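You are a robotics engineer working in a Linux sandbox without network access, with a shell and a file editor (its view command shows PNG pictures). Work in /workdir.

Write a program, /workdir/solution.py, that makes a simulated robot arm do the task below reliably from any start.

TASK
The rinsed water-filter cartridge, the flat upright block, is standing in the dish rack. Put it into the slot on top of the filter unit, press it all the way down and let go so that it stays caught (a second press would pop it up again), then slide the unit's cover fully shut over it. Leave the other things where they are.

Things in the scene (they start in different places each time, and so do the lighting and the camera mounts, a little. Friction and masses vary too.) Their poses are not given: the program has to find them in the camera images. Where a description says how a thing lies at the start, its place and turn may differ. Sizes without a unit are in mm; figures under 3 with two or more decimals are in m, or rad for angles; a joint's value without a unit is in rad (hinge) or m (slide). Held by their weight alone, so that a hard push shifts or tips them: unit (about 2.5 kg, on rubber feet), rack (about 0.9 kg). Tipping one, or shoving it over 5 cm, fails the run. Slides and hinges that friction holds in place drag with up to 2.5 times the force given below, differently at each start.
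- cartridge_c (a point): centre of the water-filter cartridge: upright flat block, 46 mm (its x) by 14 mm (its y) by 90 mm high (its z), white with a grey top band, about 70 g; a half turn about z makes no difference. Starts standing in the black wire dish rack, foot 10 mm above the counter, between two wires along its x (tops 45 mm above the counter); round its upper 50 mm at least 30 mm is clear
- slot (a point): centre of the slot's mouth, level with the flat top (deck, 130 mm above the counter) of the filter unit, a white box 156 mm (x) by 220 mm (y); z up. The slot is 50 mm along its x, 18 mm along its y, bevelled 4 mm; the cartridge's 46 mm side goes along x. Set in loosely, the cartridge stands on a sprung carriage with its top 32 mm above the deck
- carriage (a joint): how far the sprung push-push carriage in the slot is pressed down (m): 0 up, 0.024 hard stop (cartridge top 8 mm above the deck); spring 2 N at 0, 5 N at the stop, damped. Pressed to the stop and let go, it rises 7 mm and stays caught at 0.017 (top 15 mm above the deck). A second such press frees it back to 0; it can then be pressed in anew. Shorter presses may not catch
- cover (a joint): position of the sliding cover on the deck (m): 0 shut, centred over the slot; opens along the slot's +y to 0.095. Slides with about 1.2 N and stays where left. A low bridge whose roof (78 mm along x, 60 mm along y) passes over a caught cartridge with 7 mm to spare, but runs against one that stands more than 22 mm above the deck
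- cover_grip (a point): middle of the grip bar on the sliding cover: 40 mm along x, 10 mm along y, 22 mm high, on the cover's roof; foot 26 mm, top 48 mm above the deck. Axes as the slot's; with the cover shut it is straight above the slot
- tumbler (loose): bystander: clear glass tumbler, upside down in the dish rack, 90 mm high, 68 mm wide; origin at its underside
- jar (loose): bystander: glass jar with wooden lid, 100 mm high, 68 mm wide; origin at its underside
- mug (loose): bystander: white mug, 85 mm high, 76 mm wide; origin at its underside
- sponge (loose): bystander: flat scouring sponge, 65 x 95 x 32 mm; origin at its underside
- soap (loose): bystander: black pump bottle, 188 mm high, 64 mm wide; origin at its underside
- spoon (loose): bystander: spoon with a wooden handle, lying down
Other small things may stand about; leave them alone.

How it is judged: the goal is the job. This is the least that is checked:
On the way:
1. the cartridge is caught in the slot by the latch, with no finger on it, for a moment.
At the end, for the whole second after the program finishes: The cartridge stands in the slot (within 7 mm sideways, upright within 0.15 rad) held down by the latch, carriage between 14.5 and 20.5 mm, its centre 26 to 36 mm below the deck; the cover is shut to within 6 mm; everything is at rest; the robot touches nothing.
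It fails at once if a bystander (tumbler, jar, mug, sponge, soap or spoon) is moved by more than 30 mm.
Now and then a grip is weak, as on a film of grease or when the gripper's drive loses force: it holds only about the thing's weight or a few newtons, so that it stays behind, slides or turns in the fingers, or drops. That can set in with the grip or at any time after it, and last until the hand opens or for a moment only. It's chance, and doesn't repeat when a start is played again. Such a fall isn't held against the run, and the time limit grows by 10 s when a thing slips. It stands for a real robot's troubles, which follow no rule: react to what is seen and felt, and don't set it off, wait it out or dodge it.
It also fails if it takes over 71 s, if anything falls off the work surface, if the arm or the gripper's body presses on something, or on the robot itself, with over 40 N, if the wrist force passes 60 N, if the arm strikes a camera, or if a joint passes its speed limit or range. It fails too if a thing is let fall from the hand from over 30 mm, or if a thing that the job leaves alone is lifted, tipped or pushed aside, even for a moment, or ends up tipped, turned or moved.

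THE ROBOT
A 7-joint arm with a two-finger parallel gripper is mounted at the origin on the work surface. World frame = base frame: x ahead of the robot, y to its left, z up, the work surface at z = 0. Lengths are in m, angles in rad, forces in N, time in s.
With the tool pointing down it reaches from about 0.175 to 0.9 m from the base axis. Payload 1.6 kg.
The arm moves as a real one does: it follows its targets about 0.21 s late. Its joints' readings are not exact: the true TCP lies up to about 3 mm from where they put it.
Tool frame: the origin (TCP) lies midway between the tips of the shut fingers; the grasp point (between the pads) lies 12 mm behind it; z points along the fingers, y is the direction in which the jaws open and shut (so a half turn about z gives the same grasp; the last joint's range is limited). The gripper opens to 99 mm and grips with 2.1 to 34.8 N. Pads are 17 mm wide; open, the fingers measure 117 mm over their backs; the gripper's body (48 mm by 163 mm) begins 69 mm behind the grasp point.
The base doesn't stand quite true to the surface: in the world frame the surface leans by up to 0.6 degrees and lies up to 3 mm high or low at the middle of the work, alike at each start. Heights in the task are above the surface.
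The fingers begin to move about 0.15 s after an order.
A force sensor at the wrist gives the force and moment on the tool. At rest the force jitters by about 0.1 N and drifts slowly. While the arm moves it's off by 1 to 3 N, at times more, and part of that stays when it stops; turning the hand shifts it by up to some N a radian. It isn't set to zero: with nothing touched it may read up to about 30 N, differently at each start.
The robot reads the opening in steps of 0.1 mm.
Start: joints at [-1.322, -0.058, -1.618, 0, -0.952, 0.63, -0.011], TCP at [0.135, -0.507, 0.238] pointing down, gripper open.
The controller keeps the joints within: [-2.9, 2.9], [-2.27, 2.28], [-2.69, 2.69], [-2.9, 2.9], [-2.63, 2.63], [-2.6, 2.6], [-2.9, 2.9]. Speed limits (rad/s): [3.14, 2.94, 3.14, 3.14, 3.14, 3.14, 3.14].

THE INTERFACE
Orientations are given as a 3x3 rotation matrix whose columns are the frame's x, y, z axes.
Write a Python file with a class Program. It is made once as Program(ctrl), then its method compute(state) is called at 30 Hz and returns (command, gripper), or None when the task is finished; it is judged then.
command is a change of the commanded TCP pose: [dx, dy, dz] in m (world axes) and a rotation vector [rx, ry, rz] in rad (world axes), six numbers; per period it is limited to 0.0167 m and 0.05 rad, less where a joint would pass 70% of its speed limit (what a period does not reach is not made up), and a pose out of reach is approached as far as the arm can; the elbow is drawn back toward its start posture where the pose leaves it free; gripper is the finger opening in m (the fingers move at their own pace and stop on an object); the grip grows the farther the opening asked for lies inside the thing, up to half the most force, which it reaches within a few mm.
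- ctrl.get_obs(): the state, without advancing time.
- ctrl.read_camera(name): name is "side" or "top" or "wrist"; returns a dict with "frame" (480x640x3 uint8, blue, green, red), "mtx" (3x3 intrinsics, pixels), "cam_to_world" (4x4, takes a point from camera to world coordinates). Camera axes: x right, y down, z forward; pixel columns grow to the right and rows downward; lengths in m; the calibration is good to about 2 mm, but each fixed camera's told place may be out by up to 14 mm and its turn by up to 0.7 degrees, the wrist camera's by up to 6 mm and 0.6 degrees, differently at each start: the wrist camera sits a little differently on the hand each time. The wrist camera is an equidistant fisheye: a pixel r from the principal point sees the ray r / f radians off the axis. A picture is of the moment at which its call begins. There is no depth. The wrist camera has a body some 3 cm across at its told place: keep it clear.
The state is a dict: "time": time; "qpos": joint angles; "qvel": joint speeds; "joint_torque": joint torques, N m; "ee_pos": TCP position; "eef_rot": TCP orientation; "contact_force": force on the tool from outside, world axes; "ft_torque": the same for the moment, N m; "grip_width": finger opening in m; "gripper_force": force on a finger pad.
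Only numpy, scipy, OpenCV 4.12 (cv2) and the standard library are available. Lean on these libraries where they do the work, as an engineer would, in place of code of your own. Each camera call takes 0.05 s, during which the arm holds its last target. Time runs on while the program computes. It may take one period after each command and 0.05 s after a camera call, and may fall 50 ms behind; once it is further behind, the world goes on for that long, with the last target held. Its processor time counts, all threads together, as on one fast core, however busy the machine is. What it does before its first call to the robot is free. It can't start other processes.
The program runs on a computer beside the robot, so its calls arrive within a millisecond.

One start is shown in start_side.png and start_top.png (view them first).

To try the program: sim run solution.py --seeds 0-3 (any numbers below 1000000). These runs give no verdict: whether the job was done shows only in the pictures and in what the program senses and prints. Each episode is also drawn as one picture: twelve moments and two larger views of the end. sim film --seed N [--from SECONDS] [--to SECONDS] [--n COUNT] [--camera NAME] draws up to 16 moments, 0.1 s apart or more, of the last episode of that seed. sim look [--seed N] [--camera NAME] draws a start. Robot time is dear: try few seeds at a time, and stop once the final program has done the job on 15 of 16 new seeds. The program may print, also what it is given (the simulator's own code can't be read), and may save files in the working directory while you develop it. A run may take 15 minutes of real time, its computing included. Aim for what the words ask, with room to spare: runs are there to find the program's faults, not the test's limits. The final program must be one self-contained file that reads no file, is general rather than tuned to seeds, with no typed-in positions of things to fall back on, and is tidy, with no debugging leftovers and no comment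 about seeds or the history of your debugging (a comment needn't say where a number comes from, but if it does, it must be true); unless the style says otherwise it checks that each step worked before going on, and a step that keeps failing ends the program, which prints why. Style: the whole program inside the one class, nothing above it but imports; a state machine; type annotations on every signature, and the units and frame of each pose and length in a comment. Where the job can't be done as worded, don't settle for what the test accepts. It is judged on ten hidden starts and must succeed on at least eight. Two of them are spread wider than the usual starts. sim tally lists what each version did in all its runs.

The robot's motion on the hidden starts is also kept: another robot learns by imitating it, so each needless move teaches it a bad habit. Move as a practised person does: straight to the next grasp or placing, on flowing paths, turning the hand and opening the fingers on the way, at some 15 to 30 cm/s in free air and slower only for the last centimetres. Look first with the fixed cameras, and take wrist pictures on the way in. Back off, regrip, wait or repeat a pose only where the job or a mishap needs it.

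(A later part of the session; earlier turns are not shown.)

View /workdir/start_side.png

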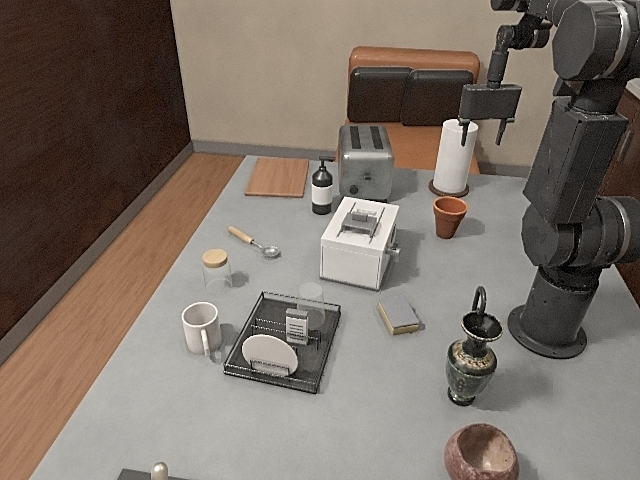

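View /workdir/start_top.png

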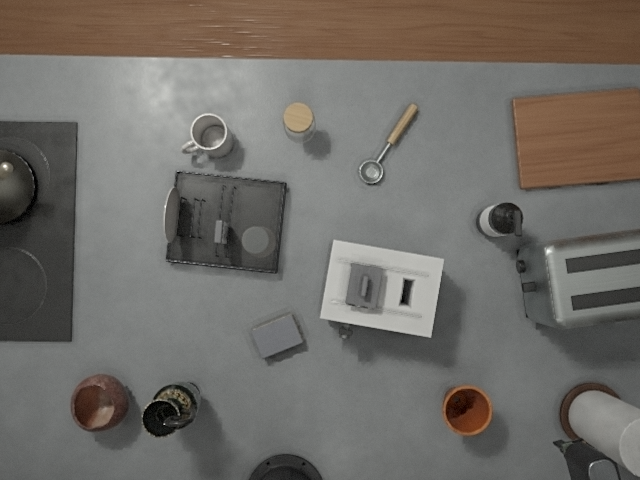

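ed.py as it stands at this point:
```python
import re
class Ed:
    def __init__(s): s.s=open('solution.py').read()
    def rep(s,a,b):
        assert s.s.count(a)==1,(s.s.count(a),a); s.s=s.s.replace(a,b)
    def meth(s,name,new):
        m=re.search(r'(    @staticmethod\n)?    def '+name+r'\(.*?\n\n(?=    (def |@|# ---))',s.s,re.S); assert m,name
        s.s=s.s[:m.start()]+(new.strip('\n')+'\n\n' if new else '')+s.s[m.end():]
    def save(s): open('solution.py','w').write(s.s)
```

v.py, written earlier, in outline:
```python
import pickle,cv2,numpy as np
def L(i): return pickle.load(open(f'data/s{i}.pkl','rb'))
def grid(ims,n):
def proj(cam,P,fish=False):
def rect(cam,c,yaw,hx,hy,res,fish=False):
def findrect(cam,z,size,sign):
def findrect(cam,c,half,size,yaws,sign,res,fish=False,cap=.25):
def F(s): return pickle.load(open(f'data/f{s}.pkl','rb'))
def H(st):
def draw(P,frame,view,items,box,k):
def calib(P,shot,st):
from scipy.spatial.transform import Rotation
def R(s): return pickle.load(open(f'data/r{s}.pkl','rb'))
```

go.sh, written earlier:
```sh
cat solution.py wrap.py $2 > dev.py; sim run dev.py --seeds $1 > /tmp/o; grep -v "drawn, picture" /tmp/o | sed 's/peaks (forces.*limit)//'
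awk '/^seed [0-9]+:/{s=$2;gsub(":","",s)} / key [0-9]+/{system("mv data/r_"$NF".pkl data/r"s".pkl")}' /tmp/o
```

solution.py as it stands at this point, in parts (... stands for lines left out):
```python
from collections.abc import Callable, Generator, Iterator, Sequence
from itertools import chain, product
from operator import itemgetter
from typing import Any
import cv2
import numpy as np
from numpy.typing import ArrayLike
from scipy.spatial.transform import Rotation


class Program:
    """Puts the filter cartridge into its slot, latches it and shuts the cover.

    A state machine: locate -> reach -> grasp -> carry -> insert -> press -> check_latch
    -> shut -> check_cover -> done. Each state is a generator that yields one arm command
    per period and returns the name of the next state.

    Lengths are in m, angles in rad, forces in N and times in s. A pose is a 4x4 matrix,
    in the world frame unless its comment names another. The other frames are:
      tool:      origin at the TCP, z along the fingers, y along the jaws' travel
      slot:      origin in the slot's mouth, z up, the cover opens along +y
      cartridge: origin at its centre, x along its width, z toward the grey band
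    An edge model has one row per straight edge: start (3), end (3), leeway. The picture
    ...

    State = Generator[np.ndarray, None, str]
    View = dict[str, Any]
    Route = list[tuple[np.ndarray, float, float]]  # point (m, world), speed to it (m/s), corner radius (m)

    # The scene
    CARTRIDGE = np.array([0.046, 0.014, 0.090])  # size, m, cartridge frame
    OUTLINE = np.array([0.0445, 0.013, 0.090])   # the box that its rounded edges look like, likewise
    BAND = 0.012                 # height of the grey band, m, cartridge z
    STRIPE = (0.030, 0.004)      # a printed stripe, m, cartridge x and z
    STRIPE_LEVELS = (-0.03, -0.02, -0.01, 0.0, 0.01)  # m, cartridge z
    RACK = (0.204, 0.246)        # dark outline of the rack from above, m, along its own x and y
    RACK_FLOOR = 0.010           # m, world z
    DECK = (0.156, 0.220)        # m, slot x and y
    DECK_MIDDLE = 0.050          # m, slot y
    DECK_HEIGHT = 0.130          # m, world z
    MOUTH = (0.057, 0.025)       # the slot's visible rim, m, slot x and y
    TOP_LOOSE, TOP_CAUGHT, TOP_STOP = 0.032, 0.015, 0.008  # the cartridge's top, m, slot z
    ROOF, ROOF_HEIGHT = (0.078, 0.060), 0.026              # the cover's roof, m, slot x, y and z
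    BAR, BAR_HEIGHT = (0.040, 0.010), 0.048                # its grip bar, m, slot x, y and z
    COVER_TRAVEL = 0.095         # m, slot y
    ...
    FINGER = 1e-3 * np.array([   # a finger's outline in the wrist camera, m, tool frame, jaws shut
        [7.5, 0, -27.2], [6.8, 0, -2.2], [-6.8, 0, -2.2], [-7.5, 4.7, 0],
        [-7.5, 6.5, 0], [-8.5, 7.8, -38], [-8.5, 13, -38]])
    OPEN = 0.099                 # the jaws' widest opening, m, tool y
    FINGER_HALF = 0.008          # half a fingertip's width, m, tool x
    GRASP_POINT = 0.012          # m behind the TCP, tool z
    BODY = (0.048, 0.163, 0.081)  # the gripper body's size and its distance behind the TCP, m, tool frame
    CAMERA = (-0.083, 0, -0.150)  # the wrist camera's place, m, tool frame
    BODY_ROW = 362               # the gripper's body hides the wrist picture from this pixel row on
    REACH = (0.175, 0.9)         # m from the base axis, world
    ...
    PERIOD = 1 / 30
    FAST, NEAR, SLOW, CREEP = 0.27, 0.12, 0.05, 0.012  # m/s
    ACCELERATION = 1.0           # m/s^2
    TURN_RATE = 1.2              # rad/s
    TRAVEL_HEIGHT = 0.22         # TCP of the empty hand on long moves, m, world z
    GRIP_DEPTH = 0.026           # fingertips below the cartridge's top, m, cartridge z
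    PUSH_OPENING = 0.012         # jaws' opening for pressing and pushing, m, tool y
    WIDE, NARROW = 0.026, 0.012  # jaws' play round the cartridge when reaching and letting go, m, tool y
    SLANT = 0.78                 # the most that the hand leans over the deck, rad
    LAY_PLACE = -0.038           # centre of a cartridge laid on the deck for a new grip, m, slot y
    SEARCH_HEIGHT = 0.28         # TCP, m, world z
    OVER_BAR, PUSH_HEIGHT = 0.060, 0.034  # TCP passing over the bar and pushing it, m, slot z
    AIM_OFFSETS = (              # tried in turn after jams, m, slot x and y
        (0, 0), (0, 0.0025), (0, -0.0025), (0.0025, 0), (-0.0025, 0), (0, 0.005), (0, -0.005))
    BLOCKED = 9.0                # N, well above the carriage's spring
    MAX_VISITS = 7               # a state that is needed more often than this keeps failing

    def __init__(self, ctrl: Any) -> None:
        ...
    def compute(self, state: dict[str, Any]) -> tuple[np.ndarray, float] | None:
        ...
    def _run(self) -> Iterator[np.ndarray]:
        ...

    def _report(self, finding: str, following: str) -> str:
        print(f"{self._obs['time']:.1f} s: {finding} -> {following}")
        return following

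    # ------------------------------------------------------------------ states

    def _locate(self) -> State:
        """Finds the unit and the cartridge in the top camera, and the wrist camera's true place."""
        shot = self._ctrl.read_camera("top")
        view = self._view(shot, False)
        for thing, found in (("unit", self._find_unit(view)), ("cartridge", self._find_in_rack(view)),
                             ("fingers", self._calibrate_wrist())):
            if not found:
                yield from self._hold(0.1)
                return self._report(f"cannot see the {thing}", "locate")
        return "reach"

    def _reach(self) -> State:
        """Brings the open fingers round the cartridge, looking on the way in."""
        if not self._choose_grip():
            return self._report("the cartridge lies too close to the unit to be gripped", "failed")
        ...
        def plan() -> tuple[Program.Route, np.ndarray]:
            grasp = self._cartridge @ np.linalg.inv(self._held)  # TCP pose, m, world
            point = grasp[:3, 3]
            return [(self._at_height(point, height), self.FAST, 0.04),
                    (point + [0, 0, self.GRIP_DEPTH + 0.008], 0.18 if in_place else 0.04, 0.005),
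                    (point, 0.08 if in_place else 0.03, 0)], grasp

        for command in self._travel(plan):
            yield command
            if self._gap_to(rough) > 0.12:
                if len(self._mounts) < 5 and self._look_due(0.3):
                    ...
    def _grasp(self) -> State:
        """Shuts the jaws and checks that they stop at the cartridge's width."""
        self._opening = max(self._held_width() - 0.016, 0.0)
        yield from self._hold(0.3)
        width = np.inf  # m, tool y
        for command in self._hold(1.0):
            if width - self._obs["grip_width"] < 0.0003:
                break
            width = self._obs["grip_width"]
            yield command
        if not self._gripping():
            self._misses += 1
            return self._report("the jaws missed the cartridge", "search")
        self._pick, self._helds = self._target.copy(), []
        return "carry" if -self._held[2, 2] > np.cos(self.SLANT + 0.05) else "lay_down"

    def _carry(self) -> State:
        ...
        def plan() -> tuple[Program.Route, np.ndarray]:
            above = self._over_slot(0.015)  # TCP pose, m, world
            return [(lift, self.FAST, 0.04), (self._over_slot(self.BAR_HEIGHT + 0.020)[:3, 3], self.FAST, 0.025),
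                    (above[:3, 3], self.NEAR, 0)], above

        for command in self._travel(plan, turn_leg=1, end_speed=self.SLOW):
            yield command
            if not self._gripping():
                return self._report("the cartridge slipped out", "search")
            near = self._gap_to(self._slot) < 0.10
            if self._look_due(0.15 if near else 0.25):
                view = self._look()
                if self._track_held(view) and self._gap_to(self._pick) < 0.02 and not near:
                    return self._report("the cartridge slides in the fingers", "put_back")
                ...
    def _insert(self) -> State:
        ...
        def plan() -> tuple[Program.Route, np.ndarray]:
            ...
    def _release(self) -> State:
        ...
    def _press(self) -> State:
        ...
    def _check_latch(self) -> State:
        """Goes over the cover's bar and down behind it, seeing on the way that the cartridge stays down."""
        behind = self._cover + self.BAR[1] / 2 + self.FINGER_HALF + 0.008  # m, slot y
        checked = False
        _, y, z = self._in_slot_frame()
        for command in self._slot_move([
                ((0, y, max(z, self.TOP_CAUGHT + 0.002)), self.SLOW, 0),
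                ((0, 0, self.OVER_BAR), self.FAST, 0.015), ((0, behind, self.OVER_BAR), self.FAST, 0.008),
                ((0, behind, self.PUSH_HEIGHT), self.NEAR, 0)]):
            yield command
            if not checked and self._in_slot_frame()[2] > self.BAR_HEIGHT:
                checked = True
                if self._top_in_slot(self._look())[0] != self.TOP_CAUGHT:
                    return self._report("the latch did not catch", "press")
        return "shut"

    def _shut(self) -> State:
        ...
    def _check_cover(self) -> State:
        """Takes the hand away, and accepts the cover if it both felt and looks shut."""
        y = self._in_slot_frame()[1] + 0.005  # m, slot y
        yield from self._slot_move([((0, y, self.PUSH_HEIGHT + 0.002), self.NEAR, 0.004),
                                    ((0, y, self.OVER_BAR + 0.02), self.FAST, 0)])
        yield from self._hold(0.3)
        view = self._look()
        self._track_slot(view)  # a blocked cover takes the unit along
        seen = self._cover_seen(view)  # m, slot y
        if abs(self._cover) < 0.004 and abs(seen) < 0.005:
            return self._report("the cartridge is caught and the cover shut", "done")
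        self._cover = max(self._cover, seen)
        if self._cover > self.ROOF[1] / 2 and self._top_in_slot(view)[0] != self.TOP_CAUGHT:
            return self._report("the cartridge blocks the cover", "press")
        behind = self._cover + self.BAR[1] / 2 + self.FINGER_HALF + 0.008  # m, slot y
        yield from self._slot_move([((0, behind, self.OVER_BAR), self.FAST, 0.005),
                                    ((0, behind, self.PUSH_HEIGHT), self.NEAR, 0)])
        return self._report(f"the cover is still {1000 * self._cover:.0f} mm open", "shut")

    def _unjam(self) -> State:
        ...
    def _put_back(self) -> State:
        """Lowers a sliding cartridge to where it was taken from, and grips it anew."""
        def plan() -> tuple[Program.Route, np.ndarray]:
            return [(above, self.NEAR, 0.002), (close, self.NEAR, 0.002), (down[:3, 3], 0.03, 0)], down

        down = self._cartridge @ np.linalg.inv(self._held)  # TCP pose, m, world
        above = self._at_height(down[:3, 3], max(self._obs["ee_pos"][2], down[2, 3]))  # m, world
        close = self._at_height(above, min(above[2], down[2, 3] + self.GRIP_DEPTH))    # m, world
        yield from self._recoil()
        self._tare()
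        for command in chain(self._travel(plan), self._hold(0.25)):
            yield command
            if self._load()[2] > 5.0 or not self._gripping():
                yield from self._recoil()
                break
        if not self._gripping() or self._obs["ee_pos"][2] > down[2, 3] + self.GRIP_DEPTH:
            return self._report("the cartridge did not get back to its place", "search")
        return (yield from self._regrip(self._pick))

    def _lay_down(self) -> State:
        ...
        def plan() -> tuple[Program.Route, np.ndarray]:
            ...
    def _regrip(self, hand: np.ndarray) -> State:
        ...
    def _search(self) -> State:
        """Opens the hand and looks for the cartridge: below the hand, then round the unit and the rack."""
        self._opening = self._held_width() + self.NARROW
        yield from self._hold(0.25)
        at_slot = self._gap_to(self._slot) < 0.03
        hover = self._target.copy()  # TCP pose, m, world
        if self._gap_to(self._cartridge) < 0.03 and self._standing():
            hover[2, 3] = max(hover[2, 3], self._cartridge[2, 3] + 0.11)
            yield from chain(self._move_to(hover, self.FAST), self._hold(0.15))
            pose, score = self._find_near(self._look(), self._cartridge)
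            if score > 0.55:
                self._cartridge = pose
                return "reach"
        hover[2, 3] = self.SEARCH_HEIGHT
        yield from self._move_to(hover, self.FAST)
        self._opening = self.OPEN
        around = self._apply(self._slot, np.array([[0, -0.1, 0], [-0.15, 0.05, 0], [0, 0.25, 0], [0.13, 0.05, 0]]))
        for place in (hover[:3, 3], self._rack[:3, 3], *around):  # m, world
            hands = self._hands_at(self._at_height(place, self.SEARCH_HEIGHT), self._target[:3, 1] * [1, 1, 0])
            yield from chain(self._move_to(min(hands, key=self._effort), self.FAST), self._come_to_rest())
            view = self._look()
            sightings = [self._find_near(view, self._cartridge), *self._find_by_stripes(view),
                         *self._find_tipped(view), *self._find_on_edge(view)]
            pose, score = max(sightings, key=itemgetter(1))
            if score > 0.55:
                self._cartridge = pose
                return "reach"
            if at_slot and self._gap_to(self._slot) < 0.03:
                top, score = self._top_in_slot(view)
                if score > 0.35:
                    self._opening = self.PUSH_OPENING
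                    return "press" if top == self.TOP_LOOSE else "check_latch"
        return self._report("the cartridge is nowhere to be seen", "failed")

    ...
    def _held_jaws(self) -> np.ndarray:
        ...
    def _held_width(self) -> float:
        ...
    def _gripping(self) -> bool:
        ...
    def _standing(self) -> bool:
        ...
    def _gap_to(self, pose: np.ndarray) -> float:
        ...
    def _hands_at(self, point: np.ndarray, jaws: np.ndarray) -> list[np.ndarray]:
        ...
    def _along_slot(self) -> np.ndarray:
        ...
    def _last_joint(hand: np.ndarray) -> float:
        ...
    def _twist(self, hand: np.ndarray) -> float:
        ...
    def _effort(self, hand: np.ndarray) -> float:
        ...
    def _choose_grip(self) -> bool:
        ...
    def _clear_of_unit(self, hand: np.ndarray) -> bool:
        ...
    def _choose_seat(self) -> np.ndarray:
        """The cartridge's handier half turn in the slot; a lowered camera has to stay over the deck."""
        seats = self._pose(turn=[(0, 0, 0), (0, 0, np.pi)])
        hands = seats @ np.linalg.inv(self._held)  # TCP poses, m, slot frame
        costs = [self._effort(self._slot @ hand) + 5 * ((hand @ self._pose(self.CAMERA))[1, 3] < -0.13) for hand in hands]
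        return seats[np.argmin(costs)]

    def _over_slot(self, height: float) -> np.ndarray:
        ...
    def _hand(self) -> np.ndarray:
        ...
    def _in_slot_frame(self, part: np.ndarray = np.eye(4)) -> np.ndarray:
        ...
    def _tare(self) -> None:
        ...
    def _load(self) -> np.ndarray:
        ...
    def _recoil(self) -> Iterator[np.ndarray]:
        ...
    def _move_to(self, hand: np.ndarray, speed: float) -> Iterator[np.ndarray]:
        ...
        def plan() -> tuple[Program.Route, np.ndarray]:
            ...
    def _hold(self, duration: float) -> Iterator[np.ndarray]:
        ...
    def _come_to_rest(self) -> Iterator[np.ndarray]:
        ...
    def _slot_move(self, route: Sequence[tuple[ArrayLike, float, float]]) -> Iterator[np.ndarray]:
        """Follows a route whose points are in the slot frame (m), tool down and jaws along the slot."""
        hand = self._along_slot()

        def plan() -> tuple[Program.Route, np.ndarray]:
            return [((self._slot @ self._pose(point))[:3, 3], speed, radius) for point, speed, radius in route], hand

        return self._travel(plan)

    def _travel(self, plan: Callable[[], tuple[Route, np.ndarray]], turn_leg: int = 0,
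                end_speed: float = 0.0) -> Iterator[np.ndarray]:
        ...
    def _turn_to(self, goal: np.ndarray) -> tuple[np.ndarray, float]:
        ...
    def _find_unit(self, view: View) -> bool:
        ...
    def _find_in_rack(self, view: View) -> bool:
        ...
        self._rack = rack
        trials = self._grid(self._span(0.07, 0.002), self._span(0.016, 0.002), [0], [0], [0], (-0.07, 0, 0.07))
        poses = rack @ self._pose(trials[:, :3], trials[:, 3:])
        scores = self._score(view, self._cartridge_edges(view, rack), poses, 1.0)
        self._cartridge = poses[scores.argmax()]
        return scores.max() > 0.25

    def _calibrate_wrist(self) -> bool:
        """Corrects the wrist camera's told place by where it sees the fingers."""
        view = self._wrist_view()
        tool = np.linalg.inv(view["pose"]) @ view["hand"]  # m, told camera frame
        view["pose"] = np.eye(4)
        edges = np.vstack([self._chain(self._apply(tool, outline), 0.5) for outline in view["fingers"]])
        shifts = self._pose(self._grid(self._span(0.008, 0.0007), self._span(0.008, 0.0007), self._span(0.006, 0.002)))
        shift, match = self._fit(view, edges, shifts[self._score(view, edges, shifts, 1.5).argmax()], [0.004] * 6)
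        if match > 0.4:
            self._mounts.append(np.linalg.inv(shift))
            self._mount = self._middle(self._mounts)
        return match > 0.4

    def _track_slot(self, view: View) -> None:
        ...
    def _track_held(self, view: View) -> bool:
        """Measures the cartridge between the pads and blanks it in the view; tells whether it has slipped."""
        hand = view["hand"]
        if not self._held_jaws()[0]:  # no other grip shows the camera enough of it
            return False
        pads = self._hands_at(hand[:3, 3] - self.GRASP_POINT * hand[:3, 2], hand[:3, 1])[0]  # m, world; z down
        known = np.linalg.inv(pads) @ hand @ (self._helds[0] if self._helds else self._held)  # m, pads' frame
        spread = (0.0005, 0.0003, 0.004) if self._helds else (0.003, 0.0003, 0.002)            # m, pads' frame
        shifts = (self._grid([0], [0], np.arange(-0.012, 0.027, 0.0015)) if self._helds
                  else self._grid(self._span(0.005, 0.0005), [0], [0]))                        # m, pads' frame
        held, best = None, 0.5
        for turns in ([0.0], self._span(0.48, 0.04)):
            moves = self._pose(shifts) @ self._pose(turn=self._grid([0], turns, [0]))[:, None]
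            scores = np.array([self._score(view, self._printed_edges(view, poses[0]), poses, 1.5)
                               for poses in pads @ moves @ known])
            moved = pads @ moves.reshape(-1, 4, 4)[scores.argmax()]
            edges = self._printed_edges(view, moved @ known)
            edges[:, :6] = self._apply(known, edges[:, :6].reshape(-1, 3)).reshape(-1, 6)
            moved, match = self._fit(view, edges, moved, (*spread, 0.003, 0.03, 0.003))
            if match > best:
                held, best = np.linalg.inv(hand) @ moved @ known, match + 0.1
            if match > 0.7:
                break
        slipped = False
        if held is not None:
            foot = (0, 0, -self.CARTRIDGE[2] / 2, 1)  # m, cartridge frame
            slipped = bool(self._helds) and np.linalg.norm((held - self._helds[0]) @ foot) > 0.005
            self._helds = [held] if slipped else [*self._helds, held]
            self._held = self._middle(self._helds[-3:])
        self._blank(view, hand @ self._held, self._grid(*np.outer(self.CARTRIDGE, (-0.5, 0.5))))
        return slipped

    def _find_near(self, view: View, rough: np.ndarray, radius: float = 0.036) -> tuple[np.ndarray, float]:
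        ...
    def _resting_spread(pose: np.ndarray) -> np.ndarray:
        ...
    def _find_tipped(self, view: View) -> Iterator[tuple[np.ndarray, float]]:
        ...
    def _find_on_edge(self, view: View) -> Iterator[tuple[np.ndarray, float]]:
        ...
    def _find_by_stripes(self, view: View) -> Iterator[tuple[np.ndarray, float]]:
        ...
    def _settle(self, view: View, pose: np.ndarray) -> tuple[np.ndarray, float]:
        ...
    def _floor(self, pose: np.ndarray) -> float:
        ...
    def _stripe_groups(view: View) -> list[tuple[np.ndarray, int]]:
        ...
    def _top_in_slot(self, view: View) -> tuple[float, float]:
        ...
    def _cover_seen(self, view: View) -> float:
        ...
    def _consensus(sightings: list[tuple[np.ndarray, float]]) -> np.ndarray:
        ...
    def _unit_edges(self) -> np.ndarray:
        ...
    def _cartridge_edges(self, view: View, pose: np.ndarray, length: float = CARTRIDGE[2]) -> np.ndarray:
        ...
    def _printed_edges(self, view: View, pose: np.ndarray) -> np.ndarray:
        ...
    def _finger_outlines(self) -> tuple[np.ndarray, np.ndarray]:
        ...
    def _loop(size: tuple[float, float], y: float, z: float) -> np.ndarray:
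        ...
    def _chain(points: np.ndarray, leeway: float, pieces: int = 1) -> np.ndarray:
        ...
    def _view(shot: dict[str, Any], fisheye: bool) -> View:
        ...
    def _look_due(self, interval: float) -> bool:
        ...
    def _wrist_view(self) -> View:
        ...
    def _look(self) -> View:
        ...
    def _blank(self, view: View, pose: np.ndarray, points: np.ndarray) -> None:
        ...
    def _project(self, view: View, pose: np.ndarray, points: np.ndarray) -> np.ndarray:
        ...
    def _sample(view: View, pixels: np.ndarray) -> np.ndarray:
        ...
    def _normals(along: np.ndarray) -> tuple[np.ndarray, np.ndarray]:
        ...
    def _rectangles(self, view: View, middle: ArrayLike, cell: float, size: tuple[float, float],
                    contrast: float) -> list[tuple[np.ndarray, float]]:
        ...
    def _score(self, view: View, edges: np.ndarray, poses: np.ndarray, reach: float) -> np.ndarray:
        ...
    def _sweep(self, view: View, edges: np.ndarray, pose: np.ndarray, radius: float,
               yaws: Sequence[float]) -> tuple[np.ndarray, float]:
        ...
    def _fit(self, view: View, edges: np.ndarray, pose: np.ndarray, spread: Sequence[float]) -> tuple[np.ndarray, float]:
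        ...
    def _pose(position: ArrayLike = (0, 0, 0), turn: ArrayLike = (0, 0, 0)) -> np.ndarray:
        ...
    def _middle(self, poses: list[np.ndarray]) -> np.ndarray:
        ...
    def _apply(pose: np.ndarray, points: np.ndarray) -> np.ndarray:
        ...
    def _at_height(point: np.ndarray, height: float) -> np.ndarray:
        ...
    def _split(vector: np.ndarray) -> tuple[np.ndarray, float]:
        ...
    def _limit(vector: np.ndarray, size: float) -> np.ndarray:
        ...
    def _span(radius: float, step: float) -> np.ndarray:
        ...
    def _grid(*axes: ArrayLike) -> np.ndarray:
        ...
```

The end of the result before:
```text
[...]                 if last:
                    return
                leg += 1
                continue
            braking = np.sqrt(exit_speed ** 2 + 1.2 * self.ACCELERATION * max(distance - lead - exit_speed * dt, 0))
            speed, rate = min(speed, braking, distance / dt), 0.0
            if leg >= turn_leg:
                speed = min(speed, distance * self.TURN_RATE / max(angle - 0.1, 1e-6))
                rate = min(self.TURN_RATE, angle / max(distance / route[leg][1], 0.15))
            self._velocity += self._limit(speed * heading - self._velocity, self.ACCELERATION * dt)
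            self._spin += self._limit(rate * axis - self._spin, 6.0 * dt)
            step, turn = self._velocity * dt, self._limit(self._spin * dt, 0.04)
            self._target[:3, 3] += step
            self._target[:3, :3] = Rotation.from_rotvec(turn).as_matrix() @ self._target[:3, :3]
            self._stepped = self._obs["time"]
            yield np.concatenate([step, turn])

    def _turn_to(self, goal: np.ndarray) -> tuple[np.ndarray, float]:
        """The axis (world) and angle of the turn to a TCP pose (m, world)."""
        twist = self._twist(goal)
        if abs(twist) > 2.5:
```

```bash
cd /workdir; cat > e9.py <<'E'
from ed import Ed
e=Ed()
e.rep('''    A state machine: locate -> reach -> grasp -> carry -> insert -> press -> check_latch
    -> shut -> check_cover -> done. Each state is a generator that yields one arm command
    per period and returns the name of the next state.
''','''    A state machine: locate -> reach -> grasp -> carry -> insert -> release -> press ->
    check_latch -> shut -> check_cover -> done. Mishaps lead through unjam, put_back, search
    or lay_down. Each state is a generator that yields one arm command per period and returns
    the name of the next state.
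''')
e.rep('''        if self._cover > self.ROOF[1] / 2 and self._top_in_slot(view)[0] != self.TOP_CAUGHT:''','''        if abs(seen - (self.ROOF[1] + self.CARTRIDGE[1]) / 2) < 0.008:''')
e.rep('''        if not self._gripping() or self._obs["ee_pos"][2] > down[2, 3] + self.GRIP_DEPTH:
            return self._report("the cartridge did not get back to its place", "search")
''','''        if not self._gripping():
            return self._report("the cartridge slipped out", "search")
        if self._obs["ee_pos"][2] > down[2, 3] + self.GRIP_DEPTH:
            return self._report("the cartridge does not go back to its place", "carry")
''')
e.meth('_locate','''
    def _locate(self) -> State:
        """Finds the unit and the cartridge in the top camera."""
        view = self._view(self._ctrl.read_camera("top"), False)
        for thing, find in (("unit", self._find_unit), ("cartridge", self._find_in_rack)):
            if not find(view):
                yield from self._hold(0.1)
                return self._report(f"cannot see the {thing}", "locate")
        return "reach"
''')
e.rep("def _calibrate_wrist(self) -> bool","def _calibrate_wrist(self) -> None")
e.rep("        return match > 0.4\n","")
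e.rep("len(self._mounts) < 5 and self._look_due(0.3)","len(self._mounts) < 5 and self._look_due(0.25)")
e.rep('''        costs = [self._effort(self._slot @ hand) + 5 * ((hand @ self._pose(self.CAMERA))[1, 3] < -0.13) for hand in hands]
        return seats[np.argmin(costs)]''','''        overhangs = (hands @ self._pose(self.CAMERA))[:, 1, 3] < -0.13
        return seats[np.argmin([self._effort(self._slot @ hand) for hand in hands] + 5 * overhangs)]''')
e.rep('''"""The cartridge's handier half turn in the slot; a lowered''','''"""The cartridge's handier half turn (a pose, m, slot frame); a lowered''')
e.rep('''        around = self._apply(self._slot, np.array([[0, -0.1, 0], [-0.15, 0.05, 0], [0, 0.25, 0], [0.13, 0.05, 0]]))
        for place in (hover[:3, 3], self._rack[:3, 3], *around):''','''        for place in (hover[:3, 3], self._rack[:3, 3], *self._apply(self._slot, self.LOOKOUTS)):''')
e.rep("    OVER_BAR, PUSH","    LOOKOUTS = np.array([        # places from which each side of the unit is seen, m, slot frame\n        [0, -0.1, 0], [-0.15, 0.05, 0], [0, 0.25, 0], [0.13, 0.05, 0]])\n    OVER_BAR, PUSH")
e.rep("look like, likewise","look like, m, cartridge frame")
e.rep("        _, y, z = self._in_slot_frame()\n","        _, y, z = self._in_slot_frame()  # m, slot frame\n")
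e.rep("        hand = self._along_slot()\n","        hand = self._along_slot()  # TCP pose, m, world\n")
e.rep('        hand = view["hand"]\n','        hand = view["hand"]  # TCP pose, m, world\n')
e.rep('''            view = self._look()
            sightings = [self._find_near(view, self._cartridge), *self._find_by_stripes(view),
                         *self._find_tipped(view), *self._find_on_edge(view)]''','''            view = self._look()
            sightings = [self._find_near(view, self._cartridge), *self._find_by_stripes(view),
                         *self._find_tipped(view), *self._find_on_edge(view)]  # scored poses, m, world''')
e.save()
E
python3 e9.py; awk 'length>120{print FNR": "$0}' solution.py; sh go.sh 24 latch.py;  sed -n 625,860p solution.py
```

```text
731:         lying = self._pose(turn=(0, np.pi / 2, 0)) @ self._pose((width / 2, 0, self.BAND / 2))  # m, the white side's frame
744:                 face = np.insert([[-half, low], [half, low], [half, high], [-half, high]], 1, -self.OUTLINE[1] / 2, axis=1)
817:         places = self._grid(self._span(0.001, 0.001), np.arange(-0.003, self.COVER_TRAVEL, 0.0005), [0])  # m, slot frame
984:     def _fit(self, view: View, edges: np.ndarray, pose: np.ndarray, spread: Sequence[float]) -> tuple[np.ndarray, float]:
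seed 24: ran (20.96 s, 0.07 s of it while the program computed)
  : {'wrist_N': 16.07, 'joint_speed': 0.28}
  printed:
    10.2 s: the latch did not catch -> press
    14.6 s: the cartridge blocks the cover -> press
    19.5 s: the cartridge is caught and the cover shut -> done
    locate@0.0 reach@0.0 grasp@3.3 carry@3.7 insert@7.1 release@8.4 press@8.9 check_latch@9.8 [top 0.032 0.51] press@10.2 check_latch@11.7 [top 0.032 0.52] shut@12.9 check_cover@13.8 [cover felt 33.1 seen 34.5] press@14.6 [stop 8.4] check_latch@16.4 [top 0.015 0.47] shut@17.6 check_cover@18.7 [cover felt 0.3 seen 0.5] key 140820
1 run

    # ------------------------------------------------------------------ finding things

    def _find_unit(self, view: View) -> bool:
        """Sets the slot's pose from the top view; the slot's mouth tells the deck's ends apart."""
        deck, score = self._rectangles(view, (np.mean(self.REACH), 0, self.DECK_HEIGHT), 0.004, self.DECK, 0.15)[0]
        ends = deck @ self._pose(turn=[(0, 0, 0), (0, 0, np.pi)]) @ self._pose((0, -self.DECK_MIDDLE, 0))
        edges = self._unit_edges()
        ends = np.array([self._fit(view, edges, end, (0.01, 0.01, 1e-4, 1e-4, 1e-4, 0.1))[0] for end in ends])
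        self._slot = ends[self._score(view, edges, ends, 2.0).argmax()]
        return score > 0.4

    def _find_in_rack(self, view: View) -> bool:
        """Sets the cartridge's pose from the top view: it stands on the rack's middle line."""
        thick_wires = dict(view, shade=cv2.erode(view["shade"], np.ones((3, 3), np.uint8)))
        rack, _ = self._rectangles(thick_wires, (np.mean(self.REACH), 0, 0.02), 0.004, self.RACK, -0.25)[0]
        rack[2, 3] = self.RACK_FLOOR + self.CARTRIDGE[2] / 2
        self._rack = rack
        trials = self._grid(self._span(0.07, 0.002), self._span(0.016, 0.002), [0], [0], [0], (-0.07, 0, 0.07))
        poses = rack @ self._pose(trials[:, :3], trials[:, 3:])
        scores = self._score(view, self._cartridge_edges(view, rack), poses, 1.0)
        self._cartridge = poses[scores.argmax()]
        return scores.max() > 0.25

    def _calibrate_wrist(self) -> None:
        """Corrects the wrist camera's told place by where it sees the fingers."""
        view = self._wrist_view()
        tool = np.linalg.inv(view["pose"]) @ view["hand"]  # m, told camera frame
        view["pose"] = np.eye(4)
        edges = np.vstack([self._chain(self._apply(tool, outline), 0.5) for outline in view["fingers"]])
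        shifts = self._pose(self._grid(self._span(0.008, 0.0007), self._span(0.008, 0.0007), self._span(0.006, 0.002)))
        shift, match = self._fit(view, edges, shifts[self._score(view, edges, shifts, 1.5).argmax()], [0.004] * 6)
        if match > 0.4:
            self._mounts.append(np.linalg.inv(shift))
            self._mount = self._middle(self._mounts)

    def _track_slot(self, view: View) -> None:
        """Refines the slot's pose in a wrist view."""
        edges = self._unit_edges()
        pose, _ = self._sweep(view, edges, self._slot, 0.032, (0,))
        pose, match = self._fit(view, edges, pose, (0.01, 0.01, 0.005, 0.002, 0.002, 0.05))
        if match > 0.5:
            self._slot, self._slot_seen = pose, True

    def _track_held(self, view: View) -> bool:
        """Measures the cartridge between the pads and blanks it in the view; tells whether it has slipped."""
        hand = view["hand"]  # TCP pose, m, world
        if not self._held_jaws()[0]:  # no other grip shows the camera enough of it
            return False
        pads = self._hands_at(hand[:3, 3] - self.GRASP_POINT * hand[:3, 2], hand[:3, 1])[0]  # m, world; z down
        known = np.linalg.inv(pads) @ hand @ (self._helds[0] if self._helds else self._held)  # m, pads' frame
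        spread = (0.0005, 0.0003, 0.004) if self._helds else (0.003, 0.0003, 0.002)            # m, pads' frame
        shifts = (self._grid([0], [0], np.arange(-0.012, 0.027, 0.0015)) if self._helds
                  else self._grid(self._span(0.005, 0.0005), [0], [0]))                        # m, pads' frame
        held, best = None, 0.5
        for turns in ([0.0], self._span(0.48, 0.04)):
            moves = self._pose(shifts) @ self._pose(turn=self._grid([0], turns, [0]))[:, None]
            scores = np.array([self._score(view, self._printed_edges(view, poses[0]), poses, 1.5)
                               for poses in pads @ moves @ known])
            moved = pads @ moves.reshape(-1, 4, 4)[scores.argmax()]
            edges = self._printed_edges(view, moved @ known)
            edges[:, :6] = self._apply(known, edges[:, :6].reshape(-1, 3)).reshape(-1, 6)
            moved, match = self._fit(view, edges, moved, (*spread, 0.003, 0.03, 0.003))
            if match > best:
                held, best = np.linalg.inv(hand) @ moved @ known, match + 0.1
            if match > 0.7:
                break
        slipped = False
        if held is not None:
            foot = (0, 0, -self.CARTRIDGE[2] / 2, 1)  # m, cartridge frame
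            slipped = bool(self._helds) and np.linalg.norm((held - self._helds[0]) @ foot) > 0.005
            self._helds = [held] if slipped else [*self._helds, held]
            self._held = self._middle(self._helds[-3:])
        self._blank(view, hand @ self._held, self._grid(*np.outer(self.CARTRIDGE, (-0.5, 0.5))))
        return slipped

    def _find_near(self, view: View, rough: np.ndarray, radius: float = 0.036) -> tuple[np.ndarray, float]:
        """The resting cartridge's pose within radius of a rough one (all m, world), and how well it matches."""
        model = self._printed_edges if abs(rough[2, 1]) > 0.4 else self._cartridge_edges
        pose, score = self._sweep(view, model(view, rough), rough, radius, (-0.1, 0, 0.1))
        pose, match = self._fit(view, model(view, pose), pose, self._resting_spread(pose))
        return pose, float(np.sqrt(max(score, 0) * match))

    @staticmethod
    def _resting_spread(pose: np.ndarray) -> np.ndarray:
        """A fit's spread for a cartridge pose (m, world): one that rests on a face keeps its height and level."""
        upward = pose[2, :3] ** 2
        if upward.max() < 0.997:
            return np.array([0.005, 0.005, 0.005, 0.05, 0.05, 0.05])
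        return np.concatenate([0.005 - 0.003 * upward, 0.003 + 0.1 * upward])

    def _find_tipped(self, view: View) -> Iterator[tuple[np.ndarray, float]]:
        """Poses (m, world) of a cartridge tipped sideways between the rack's wires, with their matches."""
        if self._gap_to(self._rack) > 0.1:
            return
        for tilt in self._span(1.56, 0.12):
            height = (self.CARTRIDGE[2] * (np.cos(tilt) - 1) + self.CARTRIDGE[0] * abs(np.sin(tilt))) / 2  # m, rack z
            poses = self._rack @ self._pose(self._grid(self._span(0.1, 0.0025), self._span(0.03, 0.0025), [height]),
                                            (0, tilt, 0))
            pose = poses[self._score(view, self._cartridge_edges(view, poses[len(poses) // 2]), poses, 2.0).argmax()]
            yield self._find_near(view, pose, 0.002)

    def _find_on_edge(self, view: View) -> Iterator[tuple[np.ndarray, float]]:
        """Poses (m, world) of a cartridge on its narrow side on the counter, with their matches."""
        width, depth, length = self.CARTRIDGE
        side = self._at_height(view["hand"][:3, 3], self._slot[2, 3] - self.DECK_HEIGHT + width)  # m, world
        lying = self._pose(turn=(0, np.pi / 2, 0)) @ self._pose((width / 2, 0, self.BAND / 2))  # m, the white side's frame
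        for white, _ in self._rectangles(view, side, 0.002, (depth, length - self.BAND), 0.3)[:12]:
            for end in (-np.pi / 2, np.pi / 2):
                yield self._find_near(view, white @ self._pose(turn=(0, 0, end)) @ lying, 0.006)

    def _find_by_stripes(self, view: View) -> Iterator[tuple[np.ndarray, float]]:
        """Cartridge poses (m, world) of any attitude that explain stripes in a wrist view, with their matches."""
        half = self.STRIPE[0] / 2  # m, cartridge x
        for corners, gaps in self._stripe_groups(view):
            offsets = (corners - view["mtx"][:2, 2]) / view["mtx"].diagonal()[:2]
            angles = np.linalg.norm(offsets, axis=1, keepdims=True)
            rays = offsets * np.tan(angles) / angles
            for low, high in zip(self.STRIPE_LEVELS, self.STRIPE_LEVELS[gaps:]):
                face = np.insert([[-half, low], [half, low], [half, high], [-half, high]], 1, -self.OUTLINE[1] / 2, axis=1)
                for seen in (rays, np.roll(rays, 2, axis=0)):
                    _, turns, places, _ = cv2.solvePnPGeneric(face, seen, np.eye(3), None, flags=cv2.SOLVEPNP_IPPE)
                    for turn, place in zip(turns, places):
                        if np.isfinite(turn).all() and np.isfinite(place).all():
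                            pose, match = self._settle(view, view["pose"] @ self._pose(place.ravel(), turn.ravel()))
                            score = self._score(view, self._printed_edges(view, pose), pose[None], 1.5)[0]
                            yield pose, float(np.sqrt(max(score, 0) * match))

    def _settle(self, view: View, pose: np.ndarray) -> tuple[np.ndarray, float]:
        """Refines a cartridge pose (m, world), laying it level on what is below it if that matches as well."""
        for _ in range(2):
            pose, match = self._fit(view, self._printed_edges(view, pose), pose, (0.02, 0.02, 0.02, 0.2, 0.2, 0.2))
        up = np.abs(pose[2, :3]).argmax()
        height = self._floor(pose) + self.CARTRIDGE[up] / 2  # m, world z
        if abs(pose[2, up]) < 0.9 or pose[2, 3] > height + 0.03:
            return pose, match
        eye, level = view["pose"][:3, 3], pose.copy()  # m, world
        level[:3, 3] = eye + (pose[:3, 3] - eye) * (height - eye[2]) / (pose[2, 3] - eye[2])
        righting = Rotation.align_vectors([0, 0, np.sign(pose[2, up])], pose[:3, up])[0]
        level[:3, :3] = righting.as_matrix() @ pose[:3, :3]
        level, level_match = self._fit(view, self._printed_edges(view, level), level, self._resting_spread(level))
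        return (level, level_match) if level_match > match - 0.08 or pose[2, 3] < height - 0.005 else (pose, match)

    def _floor(self, pose: np.ndarray) -> float:
        """The height of the deck, the rack's floor or the counter below a pose, both in m, world."""
        on_deck = (np.linalg.inv(self._slot) @ pose)[:2, 3] - (0, self.DECK_MIDDLE)  # m, slot axes
        in_rack = (np.linalg.inv(self._rack) @ pose)[:2, 3]                          # m, rack's axes
        if (2 * np.abs(on_deck) < self.DECK).all():
            return self._slot[2, 3]
        return self._slot[2, 3] - self.DECK_HEIGHT + self.RACK_FLOOR * (2 * np.abs(in_rack) < self.RACK).all()

    @staticmethod
    def _stripe_groups(view: View) -> list[tuple[np.ndarray, int]]:
        """Rows of evenly spaced dark bars: the outer bars' ends (pixels, anticlockwise) and the gaps between."""
        shade = np.nan_to_num(view["shade"])
        dark = cv2.morphologyEx(shade, cv2.MORPH_BLACKHAT, np.ones((9, 9), np.uint8))
        groups = {}
        for contrast in (0.1, 0.2, 0.35):
            bars = []
            for contour in cv2.findContours(np.uint8(dark > contrast), cv2.RETR_LIST, cv2.CHAIN_APPROX_SIMPLE)[0]:
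                centre, sides, angle = cv2.minAreaRect(contour)
                if 15 < max(sides) < 80 and max(sides) > 3.5 * min(sides):
                    angle = np.radians(angle + 90 * (sides[1] > sides[0]))
                    bars.append([*centre, max(sides) * np.cos(angle), max(sides) * np.sin(angle)])
            centres, spans = np.hsplit(np.reshape(bars, (-1, 4)), 2)
            for centre, span in zip(centres, spans):
                axes = np.array([span, (span[1], -span[0])]).T / (span @ span)  # in lengths of this bar
                places, shapes = (centres - centre) @ axes, np.abs(spans @ axes)
                row = np.flatnonzero((np.abs(places) < (0.5, 0.9)).all(1) & (np.abs(shapes - (1, 0)) < 0.2).all(1))
                row = row[np.argsort(places[row, 1])]
                gaps = np.diff(places[row, 1])
                if 2 <= len(gaps) <= 4 and 0.1 < gaps.max() < 1.5 * gaps.min():
                    first, last = centres[row[[0, -1]]]
                    corners = np.array([first - span / 2, first + span / 2, last + span / 2, last - span / 2])
                    groups[len(gaps), *np.rint((first + last) / 40)] = (corners, len(gaps))
        return [groups[key] for key in sorted(groups, reverse=True)[:3]]

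    def _top_in_slot(self, view: View) -> tuple[float, float]:
        """Whether a cartridge in the slot looks caught or loose: its top (m, slot z) and that score."""
        scores = {}
        for top in (self.TOP_CAUGHT, self.TOP_LOOSE):
            play = self._span(0.0025, 0.0005)  # m, slot x and y
            poses = self._slot @ self._pose(self._grid(play, play, [top - self.CARTRIDGE[2] / 2]))
            edges = self._cartridge_edges(view, poses[len(poses) // 2], self.BAND)
            scores[top] = float(self._score(view, edges, poses, 1.5).max())
        top = max(scores, key=scores.get)
        return top, scores[top]

    def _cover_seen(self, view: View) -> float:
        """Where the cover stands, m, slot y; shadows look like its edges, so the felt place wins a close call."""
        edges = np.vstack([self._chain(self._loop(self.ROOF, 0, self.ROOF_HEIGHT)[::-1], 0.7),
                           self._chain(self._loop(self.BAR, 0, self.BAR_HEIGHT), 0.5)])
        places = self._grid(self._span(0.001, 0.001), np.arange(-0.003, self.COVER_TRAVEL, 0.0005), [0])  # m, slot frame
        scores = self._score(view, edges, self._slot @ self._pose(places), 1.5)
        return float(places[np.argmax(scores + 0.15 * (np.abs(places[:, 1] - self._cover) < 0.003)), 1])

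    @staticmethod
    def _consensus(sightings: list[tuple[np.ndarray, float]]) -> np.ndarray:
        """Of scored poses (m, world), the latest in the best supported group."""
        points = np.array([pose[:3, 3] for pose, _ in sightings])
        support = (np.linalg.norm(points - points[:, None], axis=2) < 0.005) @ np.array([s for _, s in sightings]) ** 2
        return sightings[np.flatnonzero(support > support.max() - 1e-9)[-1]][0]

    # ------------------------------------------------------------------ edge models

    def _unit_edges(self) -> np.ndarray:
        """The deck's rim and the slot's mouth, m, slot frame."""
        return np.vstack([self._chain(self._loop(self.DECK, self.DECK_MIDDLE, 0), 0.3, 4),
                          self._chain(self._loop(self.MOUTH, 0, 0)[::-1], -1)])

    def _cartridge_edges(self, view: View, pose: np.ndarray, length: float = CARTRIDGE[2]) -> np.ndarray:
        """The edges (m, cartridge frame) of the cartridge's upper length (m) that face the camera."""
        half = np.array([*self.OUTLINE[:2], length]) / 2
        middle = np.array([0, 0, self.CARTRIDGE[2] / 2 - half[2]])
        eye = (np.linalg.inv(pose) @ view["pose"])[:3, 3] - middle
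        faces = np.vstack([np.eye(3), -np.eye(3)])
        facing = faces @ eye > np.tile(half, 2)
        edges = []
        for i in np.flatnonzero(facing):
            for j in np.flatnonzero(faces @ faces[i] == 0):
                centre, along = middle + (faces[i] + faces[j]) * half, np.cross(faces[i], faces[j]) * half
                if not facing[j] or i < j:
                    edges.append([*(centre - along), *(centre + along), 1.0 if facing[j] else 0.7])
                if faces[j, 2] > 0:
                    centre[2] -= self.BAND
                    edges.append([*(centre - along), *(centre + along), -1.0])
        return np.array(edges)

    def _printed_edges(self, view: View, pose: np.ndarray) -> np.ndarray:
        """The cartridge's edges with those of the stripes that face the camera, m, cartridge frame."""
        facing = self._split((np.linalg.inv(pose) @ view["pose"])[:3, 3])[0][1]
        if abs(facing) < 0.25:
            return self._cartridge_edges(view, pose)
        side = np.sign(facing)
        face = np.array([[side, 0, 0], [0, 0, 1], [0, side, 0]])
        stripes = [self._chain(self._loop(self.STRIPE, z, self.OUTLINE[1] / 2) @ face, -1)[::2]
```

```bash
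cd /workdir; cat > e10.py <<'E'
from ed import Ed
e=Ed()
e.rep("self.BAND / 2))  # m, the white side's frame","self.BAND / 2))  # m, side's frame")
e.rep('''                face = np.insert([[-half, low], [half, low], [half, high], [-half, high]], 1, -self.OUTLINE[1] / 2, axis=1)''','''                face = np.array([[-x, y, low], [x, y, low], [x, y, high], [-x, y, high]])  # m, cartridge frame''')
e.rep("        half = self.STRIPE[0] / 2  # m, cartridge x\n","        x, y = self.STRIPE[0] / 2, -self.OUTLINE[1] / 2  # a stripe's end, m, cartridge frame\n")
e.rep('''        places = self._grid(self._span(0.001, 0.001), np.arange(-0.003, self.COVER_TRAVEL, 0.0005), [0])  # m, slot frame''','''        places = self._grid((-0.001, 0, 0.001), np.arange(-0.003, self.COVER_TRAVEL, 0.0005), [0])  # m, slot frame''')
e.rep("pose: np.ndarray, spread: Sequence[float]) ->","pose: np.ndarray, spread: ArrayLike) ->")
e.rep('''        ends = deck @ self._pose(turn=[(0, 0, 0), (0, 0, np.pi)]) @ self._pose((0, -self.DECK_MIDDLE, 0))
''','''        ends = deck @ self._pose(turn=[(0, 0, 0), (0, 0, np.pi)]) @ self._pose((0, -self.DECK_MIDDLE, 0))  # m, world
''')
e.rep("self._score(view, edges, ends, 2.0).argmax()]","self._score(view, edges[-4:], ends, 2.5).argmax()]")
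e.rep('''        trials = self._grid(self._span(0.07, 0.002), self._span(0.016, 0.002), [0], [0], [0], (-0.07, 0, 0.07))
        poses = rack @ self._pose(trials[:, :3], trials[:, 3:])
''','''        trials = self._grid(self._span(0.07, 0.002), self._span(0.016, 0.002), [0],  # shifts, m, rack's axes
                            [0], [0], (-0.07, 0, 0.07))                              # turns
        poses = rack @ self._pose(trials[:, :3], trials[:, 3:])  # m, world
''')
e.rep("        held, best = None, 0.5\n","        held, best = None, 0.5  # the best pose (m, tool frame) and the match to beat\n")
e.rep('''        half = np.array([*self.OUTLINE[:2], length]) / 2
        middle = np.array([0, 0, self.CARTRIDGE[2] / 2 - half[2]])
        eye = (np.linalg.inv(pose) @ view["pose"])[:3, 3] - middle
''','''        half = np.array([*self.OUTLINE[:2], length]) / 2            # m, cartridge frame
        middle = np.array([0, 0, self.CARTRIDGE[2] / 2 - half[2]])  # m, cartridge frame
        eye = (np.linalg.inv(pose) @ view["pose"])[:3, 3] - middle  # m from middle, cartridge axes
''')
e.rep("The deck's rim and the slot's mouth, m","The deck's rim, then the four sides of the slot's mouth, m")
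e.rep("SLANT = 0.78                 # the most that the hand leans over the deck, rad","SLANT = 0.78                 # the hand's lean for gripping a lying cartridge and inserting it, rad")
e.save()
E
python3 e10.py; cat > a8.py <<'E'
from v import *
from solution import Program
import ast
class Q(Program):
    def _score(s,v,e,p,r):
        x=super()._score(v,e,p,r);print(np.sort(x)[::-1][:2 if len(p)==2 else 1].round(2),end='');return x
P=Q(None)
for sh in [L(i)['top'] for i in range(16)]+[R(i)['pics'][0]['shot'] for i in range(20,28)]:
    v=P._view(sh,False);P._find_unit(v);P._find_in_rack(v);print(P._slot[1,1]>0,end='; ')
t=ast.parse(open('solution.py').read());print([type(n).__name__ for n in t.body])
src=open('solution.py').read()
for f in ast.walk(t):
    if isinstance(f,ast.FunctionDef):
        if not f.returns or any(not a.annotation for a in f.args.args if a.arg!='self'): print('unannotated',f.name)
        if src.count(f.name)<2: print('unused',f.name)
print([k for k in vars(Program) if k.isupper() and 'self.'+k not in src])
E
python3 a8.py; sim run solution.py --seeds 100-107 | grep -v drawn | sed 's/peaks (forces.*limit)//' | grep -v printed:
```

```text
[0.86 0.35][0.64]True; [0.85 0.31][0.54]True; [0.84 0.43][0.51]True; [0.88 0.35][0.62]True; [0.85 0.21][0.59]True; [0.88 0.36][0.69]True; [0.84 0.2 ][0.6]True; [0.86 0.2 ][0.48]True; [0.86 0.38][0.55]True; [0.86 0.35][0.61]True; [0.79 0.33][0.59]True; [ 0.87 -0.01][0.51]True; [0.81 0.16][0.55]True; [0.8  0.21][0.41]True; [0.81 0.23][0.5]True; [0.86 0.16][0.58]True; [0.83 0.06][0.47]True; [0.86 0.08][0.49]True; [0.88 0.03][0.65]True; [0.88 0.1 ][0.52]True; [ 0.85 -0.07][0.64]True; [0.85 0.18][0.72]True; [0.83 0.11][0.51]True; [0.84 0.2 ][0.51]True; ['ImportFrom', 'ImportFrom', 'ImportFrom', 'ImportFrom', 'Import', 'Import', 'ImportFrom', 'ImportFrom', 'ClassDef']
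unused __init__
unused compute
[]
seed 100: ran (16.77 s, 0.07 s of it while the program computed)
  : {'wrist_N': 14.53, 'joint_speed': 0.27}
    15.5 s: the cartridge is caught and the cover shut -> done
seed 101: ran (22.57 s, 0.09 s of it while the program computed)
  : {'wrist_N': 19.09, 'joint_speed': 0.28}
    7.3 s: the cartridge sticks -> unjam
    9.3 s: the cartridge sticks -> unjam
    11.2 s: the cartridge sticks -> unjam
    13.1 s: the cartridge sticks -> unjam
    21.3 s: the cartridge is caught and the cover shut -> done
seed 102: ran (16.68 s, 0.08 s of it while the program computed)
  : {'wrist_N': 13.66, 'joint_speed': 0.28}
    15.4 s: the cartridge is caught and the cover shut -> done
seed 103: ran (15.17 s, 0.07 s of it while the program computed)
  : {'wrist_N': 12.85, 'joint_speed': 0.22}
    13.9 s: the cartridge is caught and the cover shut -> done
seed 104: ran (16.0 s, 0.08 s of it while the program computed)
  : {'wrist_N': 14.16, 'joint_speed': 0.28}
    14.7 s: the cartridge is caught and the cover shut -> done
seed 105: ran (17.33 s, 0.08 s of it while the program computed)
  : {'wrist_N': 12.94, 'joint_speed': 0.25}
    16.0 s: the cartridge is caught and the cover shut -> done
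seed 106: ran (14.52 s, 0.07 s of it while the program computed)
  : {'wrist_N': 12.18, 'joint_speed': 0.26}
    13.2 s: the cartridge is caught and the cover shut -> done
seed 107: ran (16.07 s, 0.07 s of it while the program computed)
  : {'wrist_N': 13.4, 'joint_speed': 0.26}
    14.8 s: the cartridge is caught and the cover shut -> done
8 run
```

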